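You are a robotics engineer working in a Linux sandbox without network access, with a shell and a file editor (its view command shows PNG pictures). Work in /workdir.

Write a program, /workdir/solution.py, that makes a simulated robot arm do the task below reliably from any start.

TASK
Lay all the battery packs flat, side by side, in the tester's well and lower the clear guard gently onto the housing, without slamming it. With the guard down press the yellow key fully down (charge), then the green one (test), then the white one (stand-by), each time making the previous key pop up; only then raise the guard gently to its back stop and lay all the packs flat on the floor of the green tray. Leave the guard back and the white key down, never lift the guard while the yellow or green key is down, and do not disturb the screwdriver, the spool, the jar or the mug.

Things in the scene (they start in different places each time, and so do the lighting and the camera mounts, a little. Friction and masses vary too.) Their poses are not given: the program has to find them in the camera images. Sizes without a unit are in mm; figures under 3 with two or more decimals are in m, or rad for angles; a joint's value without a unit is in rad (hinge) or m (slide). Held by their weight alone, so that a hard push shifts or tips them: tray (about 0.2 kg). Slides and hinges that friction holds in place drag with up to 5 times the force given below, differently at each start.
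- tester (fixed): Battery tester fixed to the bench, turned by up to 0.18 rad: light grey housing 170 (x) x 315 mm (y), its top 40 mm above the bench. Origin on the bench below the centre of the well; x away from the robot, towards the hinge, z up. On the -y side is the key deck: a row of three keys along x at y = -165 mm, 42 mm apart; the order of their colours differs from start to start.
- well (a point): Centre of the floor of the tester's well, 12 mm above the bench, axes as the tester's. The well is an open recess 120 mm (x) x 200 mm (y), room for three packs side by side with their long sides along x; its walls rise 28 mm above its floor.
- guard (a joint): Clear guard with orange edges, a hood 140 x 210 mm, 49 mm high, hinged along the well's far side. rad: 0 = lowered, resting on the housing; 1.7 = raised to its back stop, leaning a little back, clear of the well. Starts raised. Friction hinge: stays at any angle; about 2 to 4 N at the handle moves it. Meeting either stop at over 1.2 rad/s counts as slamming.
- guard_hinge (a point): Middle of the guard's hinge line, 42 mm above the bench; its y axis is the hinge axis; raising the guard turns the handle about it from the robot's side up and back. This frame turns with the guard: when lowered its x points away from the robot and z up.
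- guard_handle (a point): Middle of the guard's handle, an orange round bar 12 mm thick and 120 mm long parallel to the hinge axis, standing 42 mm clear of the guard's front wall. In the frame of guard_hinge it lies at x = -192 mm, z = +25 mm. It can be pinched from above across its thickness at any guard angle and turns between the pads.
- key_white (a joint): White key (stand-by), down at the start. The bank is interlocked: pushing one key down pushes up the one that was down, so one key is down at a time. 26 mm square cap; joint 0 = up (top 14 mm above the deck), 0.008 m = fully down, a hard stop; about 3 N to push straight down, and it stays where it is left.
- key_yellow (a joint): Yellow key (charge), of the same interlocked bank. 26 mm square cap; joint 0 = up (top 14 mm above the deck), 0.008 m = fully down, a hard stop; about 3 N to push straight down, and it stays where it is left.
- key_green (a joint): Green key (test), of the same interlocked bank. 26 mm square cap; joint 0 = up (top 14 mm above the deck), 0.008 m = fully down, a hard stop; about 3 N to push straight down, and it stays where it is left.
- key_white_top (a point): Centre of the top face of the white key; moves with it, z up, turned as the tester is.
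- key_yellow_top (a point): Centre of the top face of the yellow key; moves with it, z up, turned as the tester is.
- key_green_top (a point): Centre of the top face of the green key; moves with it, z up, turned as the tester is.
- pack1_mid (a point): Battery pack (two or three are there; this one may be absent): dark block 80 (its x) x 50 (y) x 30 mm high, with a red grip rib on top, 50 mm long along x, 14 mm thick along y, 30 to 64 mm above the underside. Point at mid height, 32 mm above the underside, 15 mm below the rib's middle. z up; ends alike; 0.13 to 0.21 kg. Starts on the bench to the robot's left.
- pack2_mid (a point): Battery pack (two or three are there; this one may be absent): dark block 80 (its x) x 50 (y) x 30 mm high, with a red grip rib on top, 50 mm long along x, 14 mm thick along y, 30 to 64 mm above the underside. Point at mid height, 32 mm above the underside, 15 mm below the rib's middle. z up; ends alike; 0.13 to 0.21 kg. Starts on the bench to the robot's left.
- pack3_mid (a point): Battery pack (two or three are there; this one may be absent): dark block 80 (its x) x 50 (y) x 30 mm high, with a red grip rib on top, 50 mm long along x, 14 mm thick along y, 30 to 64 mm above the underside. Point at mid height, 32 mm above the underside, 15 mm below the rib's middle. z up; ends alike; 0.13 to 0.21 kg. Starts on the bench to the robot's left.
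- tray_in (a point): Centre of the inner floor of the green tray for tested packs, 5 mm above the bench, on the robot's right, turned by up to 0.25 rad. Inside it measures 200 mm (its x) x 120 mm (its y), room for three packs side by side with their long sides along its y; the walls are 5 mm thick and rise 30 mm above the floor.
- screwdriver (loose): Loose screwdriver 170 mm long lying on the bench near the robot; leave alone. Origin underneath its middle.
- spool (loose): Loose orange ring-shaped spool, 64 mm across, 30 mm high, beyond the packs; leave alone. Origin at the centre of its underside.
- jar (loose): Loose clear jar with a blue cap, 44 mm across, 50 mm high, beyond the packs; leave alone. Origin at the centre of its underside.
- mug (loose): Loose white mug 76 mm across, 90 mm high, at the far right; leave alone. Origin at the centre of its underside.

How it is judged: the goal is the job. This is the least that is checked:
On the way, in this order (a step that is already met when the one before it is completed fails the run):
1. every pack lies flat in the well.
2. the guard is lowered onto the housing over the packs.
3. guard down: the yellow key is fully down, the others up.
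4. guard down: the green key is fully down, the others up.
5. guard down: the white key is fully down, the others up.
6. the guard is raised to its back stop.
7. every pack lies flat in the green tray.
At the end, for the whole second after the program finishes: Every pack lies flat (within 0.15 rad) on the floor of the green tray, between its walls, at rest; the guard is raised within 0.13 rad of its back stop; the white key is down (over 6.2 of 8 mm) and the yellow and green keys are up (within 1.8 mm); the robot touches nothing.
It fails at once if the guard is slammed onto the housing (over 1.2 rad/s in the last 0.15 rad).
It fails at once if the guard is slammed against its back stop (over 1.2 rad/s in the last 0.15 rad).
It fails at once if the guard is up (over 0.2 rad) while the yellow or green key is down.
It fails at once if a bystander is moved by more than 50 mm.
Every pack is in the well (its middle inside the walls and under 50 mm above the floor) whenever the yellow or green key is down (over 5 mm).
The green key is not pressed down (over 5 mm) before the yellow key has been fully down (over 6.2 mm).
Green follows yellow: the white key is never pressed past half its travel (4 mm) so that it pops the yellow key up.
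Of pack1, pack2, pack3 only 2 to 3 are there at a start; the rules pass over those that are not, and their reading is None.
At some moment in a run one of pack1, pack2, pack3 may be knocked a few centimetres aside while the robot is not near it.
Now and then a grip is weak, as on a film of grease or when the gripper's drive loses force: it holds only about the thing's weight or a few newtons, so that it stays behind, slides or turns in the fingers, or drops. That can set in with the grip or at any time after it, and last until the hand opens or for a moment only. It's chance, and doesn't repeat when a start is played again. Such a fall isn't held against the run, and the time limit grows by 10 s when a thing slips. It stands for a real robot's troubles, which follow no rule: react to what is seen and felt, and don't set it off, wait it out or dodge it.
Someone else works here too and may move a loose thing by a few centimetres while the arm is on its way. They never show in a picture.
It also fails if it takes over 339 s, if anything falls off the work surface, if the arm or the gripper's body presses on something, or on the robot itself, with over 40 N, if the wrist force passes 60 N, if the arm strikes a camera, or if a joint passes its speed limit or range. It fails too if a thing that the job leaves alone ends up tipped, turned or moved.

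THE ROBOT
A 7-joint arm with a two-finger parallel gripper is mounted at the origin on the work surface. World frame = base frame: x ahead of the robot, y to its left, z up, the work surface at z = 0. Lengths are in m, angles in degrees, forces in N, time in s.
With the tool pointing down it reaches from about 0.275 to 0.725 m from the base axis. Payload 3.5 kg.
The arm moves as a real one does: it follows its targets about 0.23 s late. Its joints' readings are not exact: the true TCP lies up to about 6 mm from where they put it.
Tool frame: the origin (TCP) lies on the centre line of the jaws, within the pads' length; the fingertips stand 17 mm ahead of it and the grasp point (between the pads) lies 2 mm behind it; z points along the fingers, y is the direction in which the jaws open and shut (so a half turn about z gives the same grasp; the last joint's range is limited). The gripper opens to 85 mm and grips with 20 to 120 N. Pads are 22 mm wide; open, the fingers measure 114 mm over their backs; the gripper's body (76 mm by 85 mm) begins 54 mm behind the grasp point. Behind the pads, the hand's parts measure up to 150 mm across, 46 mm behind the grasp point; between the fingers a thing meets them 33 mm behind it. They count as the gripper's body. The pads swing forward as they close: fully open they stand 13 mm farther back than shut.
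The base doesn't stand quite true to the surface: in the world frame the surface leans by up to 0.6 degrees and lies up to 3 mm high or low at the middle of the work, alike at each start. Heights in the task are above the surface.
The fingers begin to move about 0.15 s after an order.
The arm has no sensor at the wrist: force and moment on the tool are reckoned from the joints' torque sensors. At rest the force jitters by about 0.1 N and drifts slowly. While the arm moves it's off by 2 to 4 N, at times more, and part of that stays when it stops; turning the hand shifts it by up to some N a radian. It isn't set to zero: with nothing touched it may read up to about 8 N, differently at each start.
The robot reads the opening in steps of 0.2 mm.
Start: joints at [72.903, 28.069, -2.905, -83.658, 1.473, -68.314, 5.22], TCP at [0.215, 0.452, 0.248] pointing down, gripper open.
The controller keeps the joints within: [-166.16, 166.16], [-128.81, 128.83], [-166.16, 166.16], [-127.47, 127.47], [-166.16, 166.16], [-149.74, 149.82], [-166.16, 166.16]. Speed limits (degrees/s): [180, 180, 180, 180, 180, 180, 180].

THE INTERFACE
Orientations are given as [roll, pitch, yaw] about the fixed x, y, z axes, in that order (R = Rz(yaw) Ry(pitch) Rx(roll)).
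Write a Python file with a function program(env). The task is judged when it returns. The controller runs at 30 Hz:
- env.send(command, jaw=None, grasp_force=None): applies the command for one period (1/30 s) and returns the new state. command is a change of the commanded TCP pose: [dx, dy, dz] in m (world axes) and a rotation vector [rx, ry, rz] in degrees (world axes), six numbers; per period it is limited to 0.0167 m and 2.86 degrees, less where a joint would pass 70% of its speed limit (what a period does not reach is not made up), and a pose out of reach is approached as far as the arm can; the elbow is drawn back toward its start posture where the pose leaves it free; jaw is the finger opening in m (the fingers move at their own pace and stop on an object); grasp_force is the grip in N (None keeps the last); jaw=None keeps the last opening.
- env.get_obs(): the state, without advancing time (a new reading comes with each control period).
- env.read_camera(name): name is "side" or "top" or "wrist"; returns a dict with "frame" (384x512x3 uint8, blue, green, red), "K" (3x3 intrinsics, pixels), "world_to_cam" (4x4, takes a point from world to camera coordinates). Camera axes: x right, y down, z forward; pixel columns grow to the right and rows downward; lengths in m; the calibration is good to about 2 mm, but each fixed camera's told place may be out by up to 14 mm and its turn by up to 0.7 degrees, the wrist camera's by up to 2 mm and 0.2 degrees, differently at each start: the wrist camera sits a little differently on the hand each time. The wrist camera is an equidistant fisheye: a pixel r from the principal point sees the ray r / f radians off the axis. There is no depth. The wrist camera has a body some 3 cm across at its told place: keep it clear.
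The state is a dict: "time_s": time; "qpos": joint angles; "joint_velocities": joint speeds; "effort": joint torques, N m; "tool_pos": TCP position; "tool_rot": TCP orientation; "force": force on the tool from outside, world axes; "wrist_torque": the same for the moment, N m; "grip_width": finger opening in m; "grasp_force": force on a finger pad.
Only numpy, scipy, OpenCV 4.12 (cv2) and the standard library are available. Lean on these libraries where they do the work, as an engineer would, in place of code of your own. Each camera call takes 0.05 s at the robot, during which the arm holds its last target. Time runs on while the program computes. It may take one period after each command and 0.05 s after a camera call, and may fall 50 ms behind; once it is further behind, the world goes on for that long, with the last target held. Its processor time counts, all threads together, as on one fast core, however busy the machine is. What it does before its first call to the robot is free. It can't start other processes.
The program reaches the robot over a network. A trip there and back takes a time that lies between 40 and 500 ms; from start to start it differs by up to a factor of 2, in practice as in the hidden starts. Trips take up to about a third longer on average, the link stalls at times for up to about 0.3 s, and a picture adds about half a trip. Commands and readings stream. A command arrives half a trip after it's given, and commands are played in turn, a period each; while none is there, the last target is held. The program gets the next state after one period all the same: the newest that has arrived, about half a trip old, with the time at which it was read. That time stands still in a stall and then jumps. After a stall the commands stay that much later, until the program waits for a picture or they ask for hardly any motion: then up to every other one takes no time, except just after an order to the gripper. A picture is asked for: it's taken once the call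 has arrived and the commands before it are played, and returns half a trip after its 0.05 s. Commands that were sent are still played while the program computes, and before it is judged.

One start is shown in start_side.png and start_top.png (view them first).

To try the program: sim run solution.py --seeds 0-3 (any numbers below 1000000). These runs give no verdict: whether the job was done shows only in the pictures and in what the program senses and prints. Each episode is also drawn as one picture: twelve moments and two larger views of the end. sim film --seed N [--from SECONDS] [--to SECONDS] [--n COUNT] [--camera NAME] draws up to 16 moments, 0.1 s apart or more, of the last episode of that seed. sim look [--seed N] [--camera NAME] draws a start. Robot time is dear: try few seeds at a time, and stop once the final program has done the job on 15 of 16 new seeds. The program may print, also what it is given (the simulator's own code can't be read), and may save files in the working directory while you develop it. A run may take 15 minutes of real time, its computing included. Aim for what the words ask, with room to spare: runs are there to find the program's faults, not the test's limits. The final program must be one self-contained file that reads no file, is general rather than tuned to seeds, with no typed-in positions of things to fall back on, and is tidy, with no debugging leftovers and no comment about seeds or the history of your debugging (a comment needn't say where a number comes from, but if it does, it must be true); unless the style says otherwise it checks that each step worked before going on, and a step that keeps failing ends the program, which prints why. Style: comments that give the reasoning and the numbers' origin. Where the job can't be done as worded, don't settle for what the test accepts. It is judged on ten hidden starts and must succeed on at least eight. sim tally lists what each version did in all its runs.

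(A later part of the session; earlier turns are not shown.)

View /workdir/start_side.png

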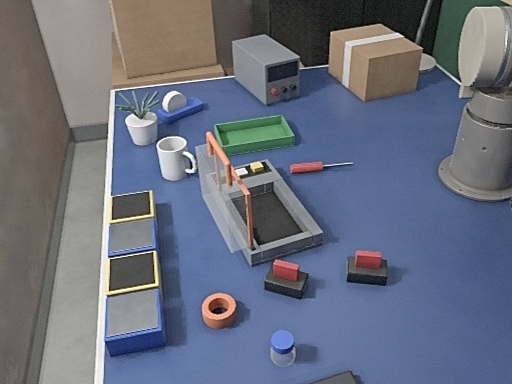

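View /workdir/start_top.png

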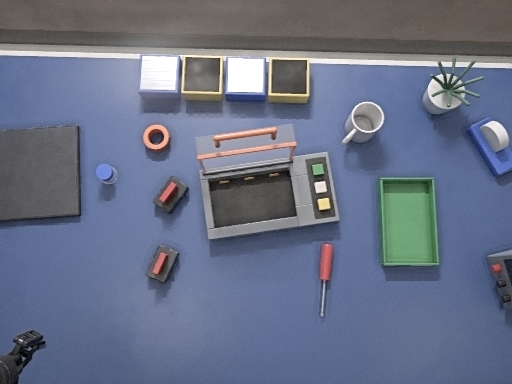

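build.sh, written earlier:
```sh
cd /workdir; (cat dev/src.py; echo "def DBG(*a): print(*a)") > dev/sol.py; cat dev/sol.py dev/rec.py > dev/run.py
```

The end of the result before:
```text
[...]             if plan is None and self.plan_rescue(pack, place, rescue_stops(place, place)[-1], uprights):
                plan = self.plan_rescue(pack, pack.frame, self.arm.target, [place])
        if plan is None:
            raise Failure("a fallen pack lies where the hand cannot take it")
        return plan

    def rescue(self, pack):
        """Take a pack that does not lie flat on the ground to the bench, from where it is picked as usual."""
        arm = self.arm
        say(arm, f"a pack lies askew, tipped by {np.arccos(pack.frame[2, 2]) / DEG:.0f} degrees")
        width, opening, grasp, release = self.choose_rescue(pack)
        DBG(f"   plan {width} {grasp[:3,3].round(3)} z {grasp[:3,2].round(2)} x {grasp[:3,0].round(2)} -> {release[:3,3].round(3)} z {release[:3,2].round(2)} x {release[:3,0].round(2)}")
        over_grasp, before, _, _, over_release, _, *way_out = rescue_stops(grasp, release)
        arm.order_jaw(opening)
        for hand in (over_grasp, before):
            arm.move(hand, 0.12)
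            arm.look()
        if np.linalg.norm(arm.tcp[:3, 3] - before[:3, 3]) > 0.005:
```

```bash
cd /workdir && sed -n 783,835p dev/src.py; echo -------; sed -n 1098,1362p dev/src.py
```

```text
            if misfit < 1.5 and sunk < 0.012:
                fits.append((misfit - 4 * support + 100 * sunk, frame))
                if VERB: DBG(f"{misfit:.2f} {support:.2f} {sunk*1000:.1f} {fits[-1][0]:.2f} {np.round(frame[:3,3]*1000)} {frame[:3,2].round(2)} {frame[:3,0].round(2)}")
        DBG("\n".join(f"      fit {f[0]:.2f} {np.round(f[1][:3,3]*1000)} {f[1][:3,2].round(2)} {f[1][:3,0].round(2)}" for f in sorted(fits,key=lambda f:f[0])[:2]))
        if fits:
            pack.frame = min(fits, key=lambda fit: fit[0])[1]
        return bool(fits)


# ------------------------------------------------------------------------------------- packs

TRIES = 4
# With the hand upright its camera would reach the raised guard, and the last joint can't turn it
# to the other side. So the hand is tilted towards the robot; more so for a pack in the well, which
# may have been knocked towards the guard.
PACK_TILT, WELL_TILT = 15 * DEG, 19 * DEG
GRIP_HEIGHT = 0.057  # TCP over a pack's underside: the fingertips stay 8 mm over the block
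LOOK_HEIGHT = 0.125  # TCP over the ground: the fingertips pass 30 mm over packs in the well
RESCUE_HEIGHT = 0.17  # of the TCP: a pack held in any attitude passes over the other packs
PACK_JAW, PACK_GRIP = 0.040, 25  # the open fingers fit between packs that touch; a pack weighs 2 N
WEAK_GRIP = 18  # a sound grip reads 24 N or more (measured)


def say(arm, text):
    print(f"{arm.time:6.1f} s  {text}")


def hand_points(opening, camera):
    """Points, in the tool frame, that fill the fingers and the rest of the hand with its camera."""
    half = opening / 2
    fingers = [lattice(((-0.011, side * half, -0.02), (0.011, side * (half + 0.015), FINGERTIP)), 0.008) for side in (-1, 1)]
    rest = [lattice(((-0.020, -0.070, -0.06), (0.020, 0.070, -0.035)), 0.02),
            lattice(((-0.045, -0.045, -0.30), (0.045, 0.045, -0.060)), 0.045),
            corners((camera - 0.017, camera + 0.017))]
    return np.vstack(fingers), np.vstack(rest)


def slant(hand):
    return np.arccos(np.clip(-hand[2, 2], -1, 1))


def rescue_holds():
    """(extra cost, width, hand pose in the pack's frame) of the ways to hold a pack that has tumbled."""
    for quarter, tilt in itertools.product(range(4), np.arange(-60, 61, 15) * DEG):
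        on_ends = quarter % 2
        yield 0.2 * on_ends, 2 * RIB[1][1 - on_ends], hand_pose(0.054 * UP, quarter * np.pi / 2, tilt)
    # Across the block's thickness at a long side, the fingertips stopping just short of the rib.
    for side, yaw, tilt in itertools.product((-1, 1), (0.0, np.pi), np.array([-22, -15, 0, 15, 22]) * DEG):
        edge = pose((0.0, side * 0.028, BLOCK[1][2] / 2), (-side * np.pi / 2, 0.0, 0.0))
        yield 0.2, BLOCK[1][2], edge @ hand_pose(np.zeros(3), yaw, tilt)


def rescue_stops(grasp, release):
-------
            arm.move(hand, 0.12)
            arm.look()
        if np.linalg.norm(arm.tcp[:3, 3] - before[:3, 3]) > 0.005:
            arm.move(over_grasp)
            return
        # The pose is less sure than a flat pack's, so the hand creeps in and stops at a touch.
        obstructed = arm.creep(grasp[:3, 2], 0.038, arm.mean_force(), 10, 0.002)
        # Held sideways, a pack's weight turns it in the pads, so the grip is firmer.
        if obstructed or not self.close_on(width, 50):
            arm.set_jaw(opening)
            arm.move(before)
            arm.move(over_grasp)
            return
        for hand in (over_grasp, over_release):
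            arm.move(hand, 0.1, self.watch_grip)
        arm.look()
        self.set_down(release, 0.015)
        pack.frame = pose(self.scene.on_ground(release[:3, 3]))
        arm.set_jaw(opening)
        for hand in way_out:
            arm.move(hand, 0.12)

    def next_pack(self, bay):
        """The pack to deal with next, or None if all are believed to lie in the bay."""
        scene = self.scene
        waiting = [pack for pack in scene.packs if not scene.lies_in(pack, bay)]
        if not waiting:
            return None
        # Doubtful ones first; then the nearest, so that no pack is carried over another.
        pack = min(waiting, key=lambda pack: (pack.flat, np.linalg.norm(pack.point - scene.floor(bay)[:3, 3])))
        if not pack.flat or scene.free_slot(bay, pack) is not None:
            return pack
        # To make room, the pack in the bay that is furthest off a slot is laid again.
        return max(scene.others_in(bay, pack),
                   key=lambda other: min(np.abs(scene.footprint(other, bay)[:, 1] - slot).max() for slot in SLOTS))

    def fill(self, bay):
        """Go on until a look at the bay, with nothing moved since, has shown every pack flat in it."""
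        arm, surveyed = self.arm, False
        for _ in range(len(self.scene.packs) + 3 * TRIES):
            pack = self.next_pack(bay)
            if pack is None and surveyed:
                say(arm, f"all {len(self.scene.packs)} packs lie flat in the {bay}")
                return
            try:
                if pack is None:
                    self.survey(bay)
                    surveyed = True
                elif pack.flat:
                    surveyed = False
                    self.transfer(pack, bay)
                elif self.inspect(pack):
                    surveyed = False
                    self.rescue(pack)
            except Dropped:
                say(arm, "the pack has slipped out of the fingers")
                self.drops += 1
                pack.frame, pack.flat = pose(self.scene.on_ground(self.last_held_at)), False
                arm.order_jaw(PACK_JAW)
                arm.move(at_height(arm.target, max(RESCUE_HEIGHT, arm.target[2, 3])))
        raise Failure(f"the packs could not all be laid in the {bay}")


# ---------------------------------------------------------------------------- guard and keys

HANDLE_JAW, HANDLE_GRIP = 0.032, 35  # the open fingers fit between the handle and the hood
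GUARD_LEAN = 10 * DEG  # towards the robot: the raised handle is at the end of an upright hand's reach


class Controls:
    """Works the guard and the keys, with the jaws along the tester's x and the camera on the keys' side."""

    def __init__(self, arm, tester):
        self.arm = arm
        self.tester = tester
        self.keys = None
        self.guard_drag = 0.0

    def hand_at(self, point, lean=0.0):
        return hand_pose(point, yaw_of(self.tester) - np.pi / 2, lean=lean)

    def key_down(self):
        """The colour of the key that is down with the other two up, or None.

        The keys are seen at a slant, so that their depth shows. The tester is measured afresh from
        here too, as the joints' errors differ with the hand turned this way.
        """
        self.arm.move(self.hand_at(apply(self.tester, (-0.11, -0.13, 0.13))))
        for _ in range(TRIES):
            view = self.arm.look()
            tester, agreeing = fit_outline(view, tester_outline, self.tester, (0.004, 0.004, 0.004, 0, 0, 0.01), (7, 4, 3))
            if agreeing > 80:  # of about 160
                break
        else:
            raise Failure("the key deck cannot be made out")
        DBG(f"deck {np.round((tester[:3,3]-self.tester[:3,3])*1000,1)} {agreeing}")
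        self.tester = tester
        if self.keys is None:
            patches = [lattice(((x - 0.005, KEY_Y - 0.005, 0.05), (x + 0.005, KEY_Y + 0.005, 0.05)), 0.003) for x in KEY_XS]
            colours = np.median(sample(view.bgr, view.project(apply(tester, patches))), axis=1)
            greenest = int(np.argmax(green(colours)))
            white, yellow = sorted({0, 1, 2} - {greenest}, key=lambda i: warm(colours[i]))
            self.keys = {"yellow": KEY_XS[yellow], "green": KEY_XS[greenest], "white": KEY_XS[white]}
            DBG(f"{self.keys} {green(colours).round(2)} {warm(colours).round(2)}")
        depths = {}
        for colour, x in self.keys.items():
            halfway = tester @ pose((x, KEY_Y, KEY_TOP - KEY_TRAVEL / 2))
            top, _ = fit_outline(view, key_outline, halfway, (0, 0, 0.01, 0, 0, 0), (5, 3))
            depths[colour] = KEY_TOP - local(tester, top[:3, 3])[2]
        DBG(f"keys { {k: round(float(v)*1000,1) for k,v in depths.items()} }")
        # A depth is seen to within about 1.5 mm.
        _, second, deepest = sorted(depths, key=depths.get)
        return deepest if depths[deepest] > KEY_TRAVEL - 0.003 and depths[second] < 0.003 else None

    def press(self, colour):
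        """Push a key to its hard stop with the closed fingers, and see that it alone is down."""
        arm = self.arm
        for attempt in range(TRIES):
            top = self.hand_at(apply(self.tester, (self.keys[colour], KEY_Y, KEY_TOP + FINGERTIP)))
            arm.move(shifted(top, 0.03 * UP))
            arm.move(shifted(top, 0.005 * UP))
            arm.settle()
            free = arm.mean_force()
            # The first 3 mm are safely short of the stop, and show how hard the key drags.
            arm.move(shifted(top, -0.003 * UP), 0.008)
            arm.settle()
            drag = max(arm.mean_force()[2] - free[2], 3.0)
            stopped = arm.creep(-UP, 0.011, free, min(drag + 10 + 5 * attempt, 32), 0.0012)
            DBG(f"press drag {drag:.1f} {stopped} depth {(top[2,3]-arm.tcp[2,3])*1000:.1f}")
            arm.move(shifted(top, 0.04 * UP))
            if self.key_down() == colour and stopped:
                say(arm, f"the {colour} key is down, the others are up")
                return
        raise Failure(f"the {colour} key does not stay down alone")

    def find_handle(self, angle):
        """The handle's middle, seen from just above where it would be at the guard angle expected."""
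        # The handle and the guard's front edge are both orange bars; only together do they tell the angle.
        bars = [centre + (0.0, y, 0.0) for centre, half in ((HANDLE, HANDLE_HALF), (GUARD_FRONT, 0.1))
                for y in np.linspace(-half, half, 13)]
        angles = np.arange(-0.03, GUARD_RAISED + 0.04, 0.01)
        points = np.array([apply(self.tester @ pose(HINGE, (0.0, a, 0.0)), bars) for a in angles])
        for _ in range(TRIES):
            self.arm.move(self.hand_at(handle_pose(self.tester, angle)[:3, 3], GUARD_LEAN) @ pose((-0.03, 0.0, -0.065)))
            view = self.arm.look()
            orange = sample(view.mask(ORANGE_HUES), view.project(points)).mean(axis=1)
            # Where several angles look alike, the expected one is favoured.
            seen = angles[np.argmax(np.convolve(orange, np.ones(3) / 3, "same") - 0.2 * np.abs(angles - angle))]
            guess = handle_pose(self.tester, seen)
            handle, agreeing = fit_outline(view, handle_outline, guess, (0.01, 0.01, 0.01, 0, 0, 0.01), (14, 6, 3))
            DBG(f"handle scan {seen:.2f} {orange.max():.2f} {np.round(local(guess, handle[:3,3])*1000,1)} {agreeing} angle {guard_angle(self.tester, handle[:3,3]):.3f}")
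            if agreeing > 40 and abs(seen - angle) < 0.15:  # of about 80
                return handle[:3, 3]
            angle = np.clip(seen, 0.0, GUARD_RAISED)
        raise Failure("the guard's handle cannot be made out")

    def swing(self, point, goal):
        """Pinch the handle at point and take it to the stop at goal; returns the angle, and if the stop was felt."""
        arm, tester = self.arm, self.tester
        start, lowering = guard_angle(tester, point), goal == 0.0
        # The turning bar creeps along the pads: by some 6 mm towards the palm while lowering
        # (measured). While raising it rolls on the pad that drives it, towards the tips, and binds
        # unless the hand rises by as much. It is pinched so that it has room for either.
        height, roll = (0.006, 0.0) if lowering else (-0.004, HANDLE_RADIUS)
        grasp = self.hand_at(point, GUARD_LEAN) @ pose(-height * UP)
        arm.move(grasp @ pose(-0.04 * UP))
        arm.move(grasp, 0.05)
        arm.settle()
        free = arm.mean_force()
        arm.set_jaw(0.0, HANDLE_GRIP)
        DBG(f"handle grip {arm.width:.4f} {np.round(arm.force-free,1)}")

        sense = -1.0 if lowering else 1.0
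        sweep = max(sense * (goal - start) - 0.03, 0.0)  # the last 6 mm are crept
        error = point - handle_pose(tester, start)[:3, 3]
        hinge, axis = apply(tester, HINGE), tester[:3, 1]
        progress, give, drags, stopped = 0.0, np.zeros(2), [], False
        while progress < 1:
            turned = sweep * smooth(progress)
            on_arc = handle_pose(tester, start + sense * turned)[:3, 3]
            radial = unit(on_arc - hinge)
            tangent = sense * np.cross(axis, radial)
            load = arm.force - free
            if abs(arm.width - 2 * HANDLE_RADIUS) > 0.005 or np.linalg.norm(load) > 36:
                say(arm, "the handle has slipped, or the guard binds: letting go")
                DBG(f"{arm.width} {load}")
                break
            # The hand yields to forces across the arc beyond the 4 N error of the reading, and slows
            # down while they are high. At a mean of 0.22 rad/s the peak is about a quarter of a slam.
            across = np.array([load @ radial, load @ axis])
            give += (across - np.clip(across, -4, 4)) * 7e-5 * PERIOD
            progress += np.interp(np.linalg.norm(across), (10, 22), (1, 0.15)) * PERIOD / (sweep / 0.22 + 0.5)
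            drags.append(-load @ tangent)
            offset = (1 - turned / GUARD_RAISED) * error + give[0] * radial + give[1] * axis
            arm.step(self.hand_at(on_arc + offset, GUARD_LEAN) @ pose(-(height + roll * turned) * UP))
            DBG.peak = max(np.abs(across[0]), DBG.peak if len(drags) > 1 else 0)
        else:
            arm.settle()
            self.guard_drag = max(self.guard_drag, np.median(drags))
            # Sideways, at the back stop, the arm gives about 1 mm in 5 N (measured), which allows more lead.
            stopped = arm.creep(tangent, 0.022, free, self.guard_drag + 10, 0.0013 if lowering else 0.003)
            DBG(f"swing drag {np.median(drags):.1f} peak {DBG.peak:.1f} give {give*1000} {stopped} {guard_angle(tester, arm.tcp[:3,3]):.3f}")
        reached = guard_angle(tester, arm.tcp[:3, 3])
        arm.set_jaw(HANDLE_JAW)
        arm.move(arm.target @ pose(-0.05 * UP))
        return np.clip(reached, 0.0, GUARD_RAISED), stopped

    def move_guard(self, start, goal):
        """Swing the guard from one stop to the other, until the stop has been both felt and seen."""
        self.arm.order_jaw(HANDLE_JAW)
        point = self.find_handle(start)
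        for _ in range(TRIES):
            angle, stopped = self.swing(point, goal)
            point = self.find_handle(angle)
            if stopped and abs(guard_angle(self.tester, point) - goal) < 0.04:
                say(self.arm, "the guard is " + ("down" if goal == 0.0 else "at its back stop"))
                return
        raise Failure("the guard does not reach its stop")

    def pass_guard(self):
        """In front of the raised guard and higher than its handle."""
        self.arm.move(self.hand_at(apply(self.tester, (-0.02, -0.03, 0.30)), GUARD_LEAN))

    def shut_fingers(self):
        self.arm.order_jaw(0.0, 60)


# --------------------------------------------------------------------------------------- job

def do_job(env):
    arm = Arm(env)
    scene = Scene(View(env.read_camera("top"), wrist=False))
    mover = PackMover(arm, scene)
    if not any(scene.locate_tester(mover.view_bay(WELL_BAY)) for _ in range(TRIES)):
        raise Failure("the tester cannot be made out")
    mover.fill(WELL_BAY)

    controls = Controls(arm, scene.tester)
    controls.key_down()
    controls.pass_guard()
    controls.move_guard(GUARD_RAISED, 0.0)
    controls.shut_fingers()
    controls.key_down()
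    for colour in ("yellow", "green", "white"):
        controls.press(colour)
    controls.move_guard(0.0, GUARD_RAISED)
    controls.pass_guard()

    mover.drops = 0
    mover.survey(TRAY_BAY)
    mover.fill(TRAY_BAY)
    # The way to the tray leads over the keys, so a pack that fell may have nudged one.
    if mover.drops:
        controls.shut_fingers()
        if controls.key_down() != "white":
            controls.press("white")
        mover.fill(TRAY_BAY)
    say(arm, "done")


def program(env):
    try:
        do_job(env)
    except Failure as failure:
        print(f"Stopped: {failure}")
```

```bash
cd /workdir && sh dev/build.sh && time sim run dev/run.py --seeds 100-102 > dev/out_100.txt 2>&1; grep -v "blob\|again\|second look" dev/out_100.txt | cut -c1-200
```

```text
seed 100: ran (183.65 s, 0.33 s of it while the program computed)
  peaks (forces smoothed over 0.04 s; joint_speed as a share of its limit): {'wrist_N': 30.46, 'joint_speed': 0.28}; upsets: ['pack2 knocked at 13.3 s']
  printed:
    REC /workdir/data/run_2705.pkl
       resync [1.3 0.2 4.2] [  24.   33.  -19. -105.   11.  -30.    9.]
    tester [ 5.88e+02  3.17e+01 -5.00e-01] [-0.   -0.17 -9.84] 0.69 369
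       grip 0.0134 29.7
       in hand 0.8 0.0 g 29.2
       in hand -0.4 0.0 g 29.1
       put True -0.9
      20.7 s  laid a pack down: well
       grip 0.0134 29.7
      27.4 s  the grip is weak: taking hold afresh
       grip 0.0134 29.9
       in hand 0.4 0.0 g 28.9
       in hand -0.8 0.4 g 28.9
       put True -1.2
      44.3 s  laid a pack down: well
      45.8 s  all 2 packs lie flat in the well
    deck [ 1.9 -0.4 -0.5] 156
    {'yellow': -0.042, 'green': 0.042, 'white': 0.0} [-0.04  0.02  0.48] [ 0.26 -0.   -0.06]
    keys {'yellow': 0.9, 'green': 0.7, 'white': 8.2}
    handle scan 1.67 1.00 [-1.6  0.1  1.1] 51 angle 1.661
    handle grip 0.0105 [-1.8  1.1  0.5]
    swing drag 8.4 peak 14.1 give [1.11333684 0.00328578] True 0.012
    handle scan 0.01 1.00 [-1.1  1.4  0.5] 76 angle 0.012
      74.2 s  the guard is down
    deck [ 0.  -0.1  0.1] 160
    keys {'yellow': 0.2, 'green': 0.8, 'white': 7.9}
    press drag 4.2 True depth 8.1
    deck [ 0.   0.2 -0.1] 159
    keys {'yellow': 8.4, 'green': 0.6, 'white': 0.5}
      84.9 s  the yellow key is down, the others are up
    press drag 3.0 True depth 8.3
    deck [ 0.  -0.1 -0.3] 160
    keys {'yellow': 0.9, 'green': 8.2, 'white': 0.5}
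      94.5 s  the green key is down, the others are up
    press drag 3.0 True depth 7.9
    deck [-0.2 -0.   0.4] 158
    keys {'yellow': 0.2, 'green': 0.5, 'white': 8.1}
     103.5 s  the white key is down, the others are up
    handle scan 0.01 1.00 [-1.   1.6  0.1] 74 angle 0.010
    handle grip 0.0108 [-3.7  1.2  4.9]
    swing drag 8.0 peak 8.1 give [0.06505948 0.11373979] True 1.681
    handle scan 1.71 1.00 [-2.5  0.1  1.2] 50 angle 1.696
     123.5 s  the guard is at its back stop
    tray [ 502.7 -332.2   -1.3] [-0.02 -0.02 -3.4 ] 0.93 168
       grip 0.0134 30.3
       in hand 1.6 0.4 g 29.8
       in hand 1.2 -1.2 g 29.8
       put True -0.2
     146.4 s  laid a pack down: tray
       grip 0.0134 30.5
     154.4 s  the pack has slipped out of the fingers
       grip 0.0134 29.1
       in hand 1.6 0.8 g 28.8
       in hand 0.8 -0.8 g 28.8
       put True -0.9
     176.6 s  laid a pack down: tray
    tray [ 502.7 -332.    -1.2] [-0.03 -0.02 -3.4 ] 0.68 168
     178.2 s  all 2 packs lie flat in the tray
    deck [-0.2  0.   0. ] 174
    keys {'yellow': 0.3, 'green': 0.8, 'white': 8.0}
    tray [ 502.7 -332.1   -1.5] [-0.   -0.01 -3.47] 0.68 168
     182.2 s  all 2 packs lie flat in the tray
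     182.2 s  done
seed 101: ran (200.4 s, 0.33 s of it while the program computed)
  peaks (forces smoothed over 0.04 s; joint_speed as a share of its limit): {'wrist_N': 27.74, 'joint_speed': 0.31}; upsets: ['pack1 knocked at 28.5 s']
  printed:
    REC /workdir/data/run_87790.pkl
       resync [1.3 0.2 4.2] [  17.   31.  -15. -104.   14.  -31.   -9.]
    tester [ 5.92e+02  2.13e+01 -4.00e-01] [-0.1  -0.04  1.66] 0.71 354
       grip 0.0136 25.3
      11.1 s  the grip is weak: taking hold afresh
       grip 0.0136 27.2
       in hand 0.4 0.8 g 26.1
       in hand -0.4 0.4 g 26.0
       put True -1.0
      28.1 s  laid a pack down: well
       grip 0.0136 28.1
       in hand 0.0 0.4 g 27.2
       in hand -0.8 0.8 g 27.1
       put True -0.7
      45.5 s  laid a pack down: well
       grip 0.0134 29.8
       in hand 0.0 0.0 g 29.0
       in hand -0.4 0.4 g 29.0
       put True -1.0
      61.7 s  laid a pack down: well
      63.4 s  all 3 packs lie flat in the well
    deck [ 0.   0.2 -0. ] 156
    {'yellow': 0.0, 'green': -0.042, 'white': 0.042} [ 0.53 -0.06  0.  ] [-0.06  0.25 -0.  ]
    keys {'yellow': 0.9, 'green': 1.5, 'white': 7.9}
    handle scan 1.67 1.00 [-3.5 -0.8  2.1] 78 angle 1.650
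    handle grip 0.0105 [-0.8 -0.3  0.5]
    swing drag 7.9 peak 10.7 give [0.3760309  0.07453631] True 0.017
    handle scan 0.06 0.92 [-1.3  1.3 -9.2] 76 angle 0.012
      90.2 s  the guard is down
    deck [0.3 0.  0. ] 162
    keys {'yellow': 0.8, 'green': 1.3, 'white': 7.9}
    press drag 3.6 True depth 8.7
    deck [-0.1  0.  -0.1] 162
    keys {'yellow': 8.0, 'green': 0.6, 'white': 1.0}
     102.2 s  the yellow key is down, the others are up
    press drag 3.0 True depth 9.0
    deck [-0. -0.  0.] 162
    keys {'yellow': 0.9, 'green': 8.7, 'white': 0.4}
     110.7 s  the green key is down, the others are up
    press drag 3.1 True depth 9.0
    deck [0.  0.1 0. ] 162
    keys {'yellow': 0.8, 'green': 1.2, 'white': 8.0}
     119.5 s  the white key is down, the others are up
    handle scan 0.04 0.96 [-0.8  1.1 -5.4] 75 angle 0.012
    handle grip 0.0108 [-4.2  0.9  5.7]
    swing drag 7.8 peak 7.6 give [0.09418088 0.        ] True 1.683
    handle scan 1.69 1.00 [ 1.7 -0.6  0.4] 74 angle 1.698
     138.1 s  the guard is at its back stop
    tray [ 491.2 -352.    -2.5] [  0.    -0.11 -12.97] 0.92 135
       grip 0.0134 28.8
       in hand 0.8 -0.8 g 28.1
       in hand 1.2 -0.8 g 28.1
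       put True 1.2
     159.0 s  laid a pack down: tray
       grip 0.0134 28.6
       in hand 1.6 0.4 g 27.9
       in hand 2.0 -0.4 g 27.9
       put True 0.8
     177.3 s  laid a pack down: tray
       grip 0.0134 28.4
       in hand 1.2 -0.4 g 27.7
       in hand 1.6 -0.4 g 27.6
       put True 0.8
     197.2 s  laid a pack down: tray
    tray [ 491.  -352.1   -2.4] [  0.   -0.1 -13. ] 0.56 130
     199.0 s  all 3 packs lie flat in the tray
     199.0 s  done
seed 102: ran (160.67 s, 0.28 s of it while the program computed)
  peaks (forces smoothed over 0.04 s; joint_speed as a share of its limit): {'wrist_N': 29.91, 'joint_speed': 0.3}; upsets: ['pack2 was moved 26 mm at 5.6 s', 'pack3 knocked at 13.3 s']
  printed:
    REC /workdir/data/run_65660.pkl
       resync [1.3 0.2 4.2] [  25.   31.  -18. -106.   12.  -29.    4.]
    tester [567.5  31.1  -2.7] [-0.1  -0.01 -4.57] 0.63 281
       grip 0.0136 28.2
       in hand 1.2 0.8 g 27.5
       in hand 1.2 0.4 g 27.5
       put True -1.7
      20.6 s  laid a pack down: well
       grip 0.0136 27.3
       in hand 0.8 1.2 g 25.5
       in hand 0.0 0.0 g 25.4
       put True -0.8
      38.4 s  laid a pack down: well
      40.0 s  all 2 packs lie flat in the well
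    deck [-2.3 -1.8 -0.4] 186
    {'yellow': 0.042, 'green': -0.042, 'white': 0.0} [ 0.51 -0.   -0.02] [-0.05 -0.    0.23]
    keys {'yellow': 0.3, 'green': 0.8, 'white': 7.7}
    handle scan 1.67 1.00 [-1.9 -0.6  2.1] 76 angle 1.658
    handle grip 0.0106 [-2.   0.3 -0.4]
    swing drag 6.9 peak 13.0 give [1.16583737 0.00313038] True 0.014
    handle scan 0.04 1.00 [-0.5  1.4 -5.2] 75 angle 0.013
      67.9 s  the guard is down
    deck [ 0.4 -0.1  0.3] 163
    keys {'yellow': 0.5, 'green': 1.2, 'white': 8.0}
    press drag 4.3 True depth 6.6
    deck [-0.2  0.2  0.1] 162
    keys {'yellow': 8.1, 'green': 1.5, 'white': 1.0}
      79.9 s  the yellow key is down, the others are up
    press drag 3.0 True depth 6.8
    deck [ 0.  -0.1 -0.1] 161
    keys {'yellow': 0.7, 'green': 9.1, 'white': 0.6}
      87.6 s  the green key is down, the others are up
    press drag 3.0 True depth 6.8
    deck [-0.1  0.   0. ] 162
    keys {'yellow': 0.7, 'green': 1.3, 'white': 8.2}
      95.8 s  the white key is down, the others are up
    handle scan 0.03 1.00 [-0.4  1.2 -3.9] 74 angle 0.010
    handle grip 0.0108 [-4.4  1.7  5.1]
    swing drag 8.3 peak 7.7 give [0.21940394 0.00047417] True 1.681
    handle scan 1.69 1.00 [ 1.8 -0.4  0.4] 73 angle 1.698
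     116.0 s  the guard is at its back stop
    tray [ 535.7 -368.6   -5. ] [ -0.02   0.09 -12.87] 0.90 132
       grip 0.0136 28.7
       in hand 0.4 0.4 g 27.9
       in hand 0.0 -0.8 g 27.8
       put True 1.2
     137.8 s  laid a pack down: tray
       grip 0.0134 30.1
       in hand 0.4 0.0 g 29.4
       in hand 0.0 -0.8 g 29.3
       put True 1.0
     157.6 s  laid a pack down: tray
    tray [ 536.  -368.7   -4.3] [  0.     0.1  -12.85] 0.66 136
     159.2 s  all 2 packs lie flat in the tray
     159.2 s  done
seed 100 drawn, picture: /workdir/pics/film_64_100.png
seed 101 drawn, picture: /workdir/pics/film_64_101.png
seed 102 drawn, picture: /workdir/pics/film_64_102.png
3 run

real	11m2.720s
user	0m0.067s
sys	0m0.022s
```

View /workdir/pics/film_64_100.png

View /workdir/pics/film_64_101.png

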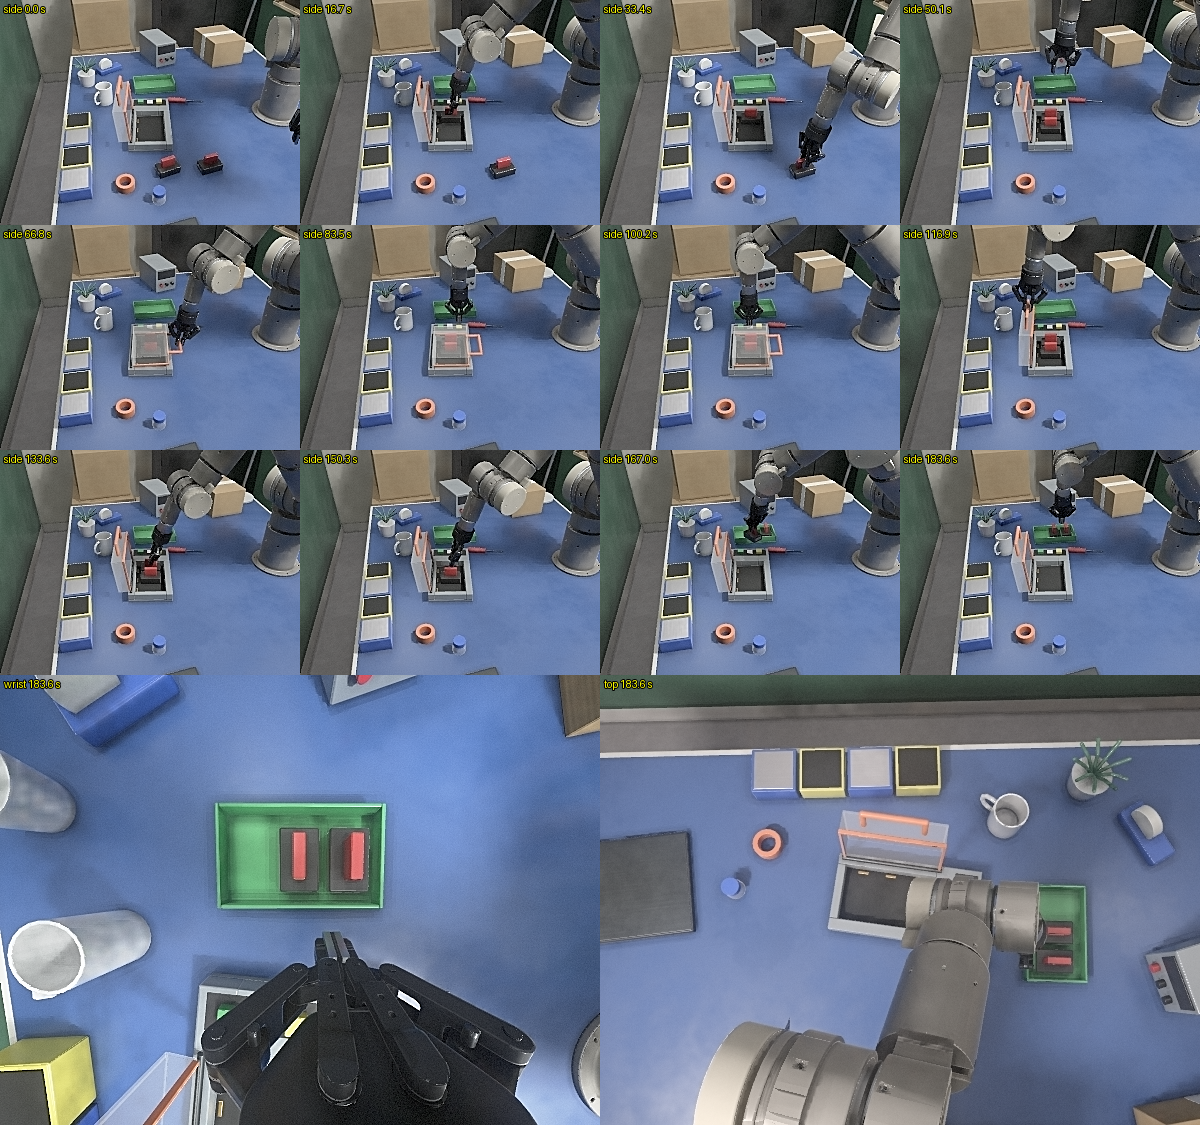

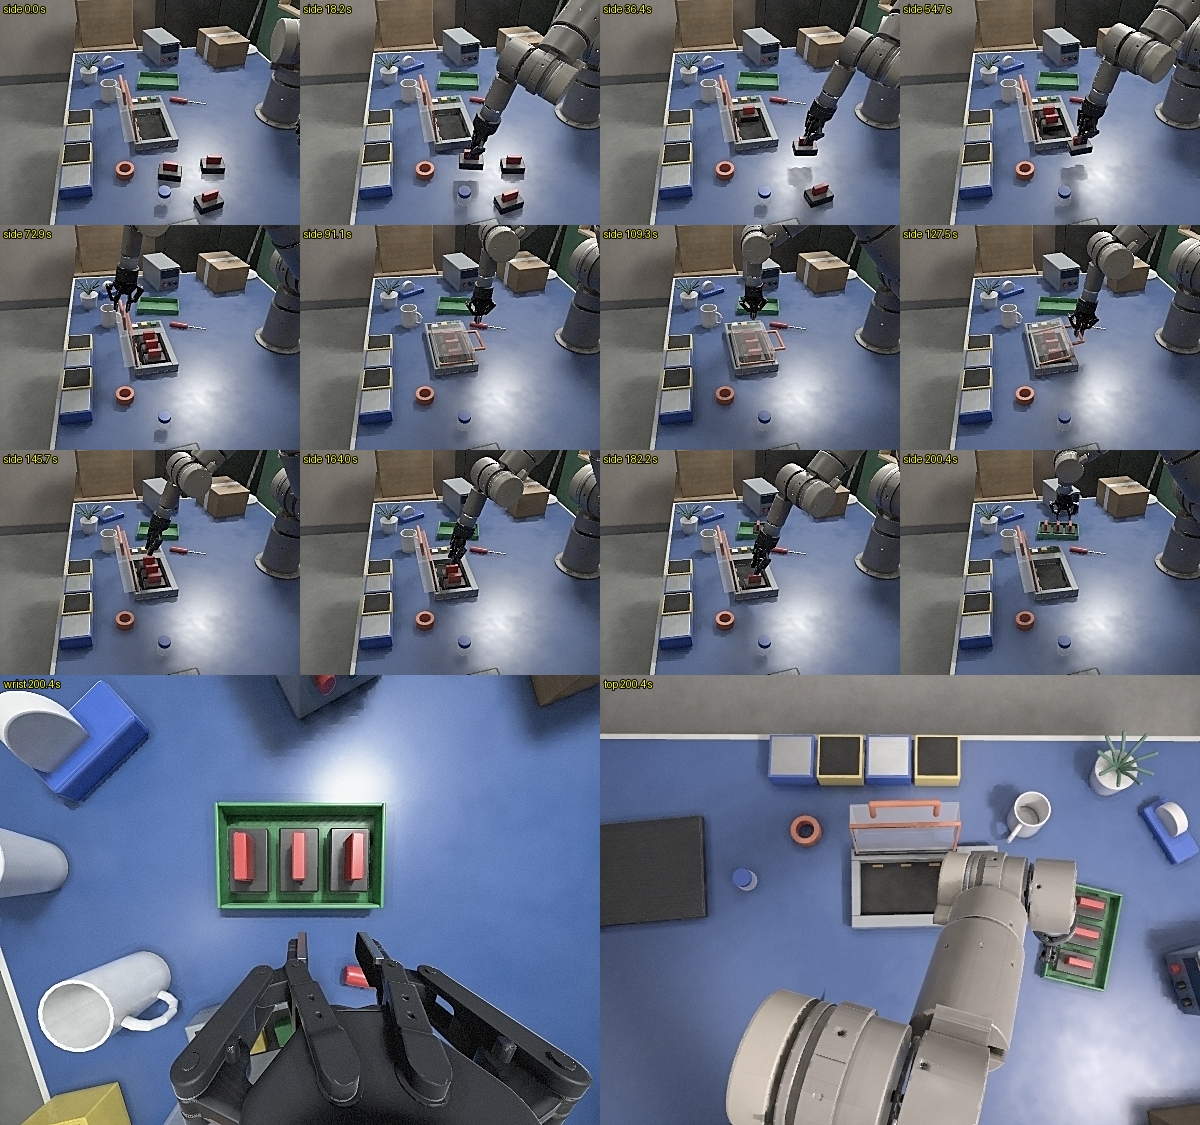

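```bash
cd /workdir && cat dev/load.py dev/rec.py; cat dev/drop.py; ls data | head -50
```

```text
import pickle,numpy as np,cv2
def load(n):
    f=open(f'/workdir/data/run_{n}.pkl','rb'); log=[];pics=[]
    while True:
        try: l,p=pickle.load(f)
        except Exception: break
        log+=l
        if p: pics.append(p)
    return log,pics
def sheet(pics,path,cols=4,scale=1):
    ims=[]
    for i,p in pics:
        im=p[1]['frame'].copy(); cv2.putText(im,f"{i} t={p[2]['time_s']:.1f}",(5,375),0,.6,(0,255,255),2); ims.append(cv2.resize(im,None,fx=scale,fy=scale,interpolation=cv2.INTER_AREA))
    while len(ims)%cols: ims.append(ims[0]*0)
    cv2.imwrite(path,np.vstack([np.hstack(ims[i:i+cols]) for i in range(0,len(ims),cols)]))
def dump(log,t0,t1,k=2):
    np.set_printoptions(precision=1,suppress=True,linewidth=200)
    C=np.cumsum([l[0][:3] for l in log],0)+log[0][3]['tool_pos']
    for c,l in list(zip(C,log))[::k]:
        o=l[3]
        if t0<=o['time_s']<=t1: print(f"{o['time_s']:.2f}",c*1000,o['tool_pos']*1000,o['force'],f"w {o['grip_width']*1000:.1f} g {o['grasp_force']:.1f}",l[1] if l[1] is not None else '')


import pickle as _pk, traceback as _tb
class _Rec:
    def __init__(s,env): s.env=env; s.log=[]; s.pics=[]; s.name=None; s.n=0
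    def send(s,c,jaw=None,grasp_force=None):
        o=s.env.send(c,jaw,grasp_force); s.log.append((np.array(c),jaw,grasp_force,o))
        if len(s.log)-s.n>=10: s.flush()
        return o
    def flush(s,pic=None):
        if s.name:
            _pk.dump((s.log[s.n:],pic),s.f); s.f.flush(); s.n=len(s.log)
    def get_obs(s): return s.env.get_obs()
    def read_camera(s,n):
        c=s.env.read_camera(n)
        if s.name is None:
            s.name='/workdir/data/run_%d.pkl'%(int(abs(c['world_to_cam'][0,3]*1e7))%100000); print('REC',s.name); s.f=open(s.name,'wb')
        s.flush((n,c,s.env.get_obs())); return c
_program=program
def program(env):
    r=_Rec(env)
    try: _program(r)
    except Exception: print(_tb.format_exc())
    finally: r.flush()


# dev only: let go of the pack at chosen places to exercise the recovery
def do_job(env):
    arm = Arm(env)
    scene = Scene(View(env.read_camera("top"), wrist=False))
    mover = PackMover(arm, scene)
    scene.locate_tester(mover.view_bay(WELL_BAY))
    scene.packs=sorted(scene.packs,key=lambda p:np.linalg.norm(p.point-scene.tester[:3,3]))
    todo=list(DROPS); step=arm.step; st={'n':0}
    def patched(target,jaw=None,grip=None):
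        y=local(scene.tester,target[:3,3])[1]; y0=local(scene.tester,arm.target[:3,3])[1]
        if st['n']:
            st['n']-=1
            if st['n']==0 and jaw is None: jaw=0.0
        elif todo and .012<arm.width<.016 and arm.pad_force>15 and y0>todo[0]>=y:
            print('INDUCED DROP at',todo.pop(0)); jaw=0.022; st['n']=7
        step(target,jaw,grip)
    arm.step=patched
    mover.fill(WELL_BAY)
    if TRAYTOO:
        mover.survey(TRAY_BAY); mover.fill(TRAY_BAY)
m.png
m2.png
o1.txt
o2.txt
out.txt
p0.pkl
p1.pkl
run_1.pkl
run_2.pkl
run_2705.pkl
run_63503.pkl
run_65660.pkl
run_7971.pkl
run_81885.pkl
run_87790.pkl
run_99447.pkl
side.png
starts
top.png
```

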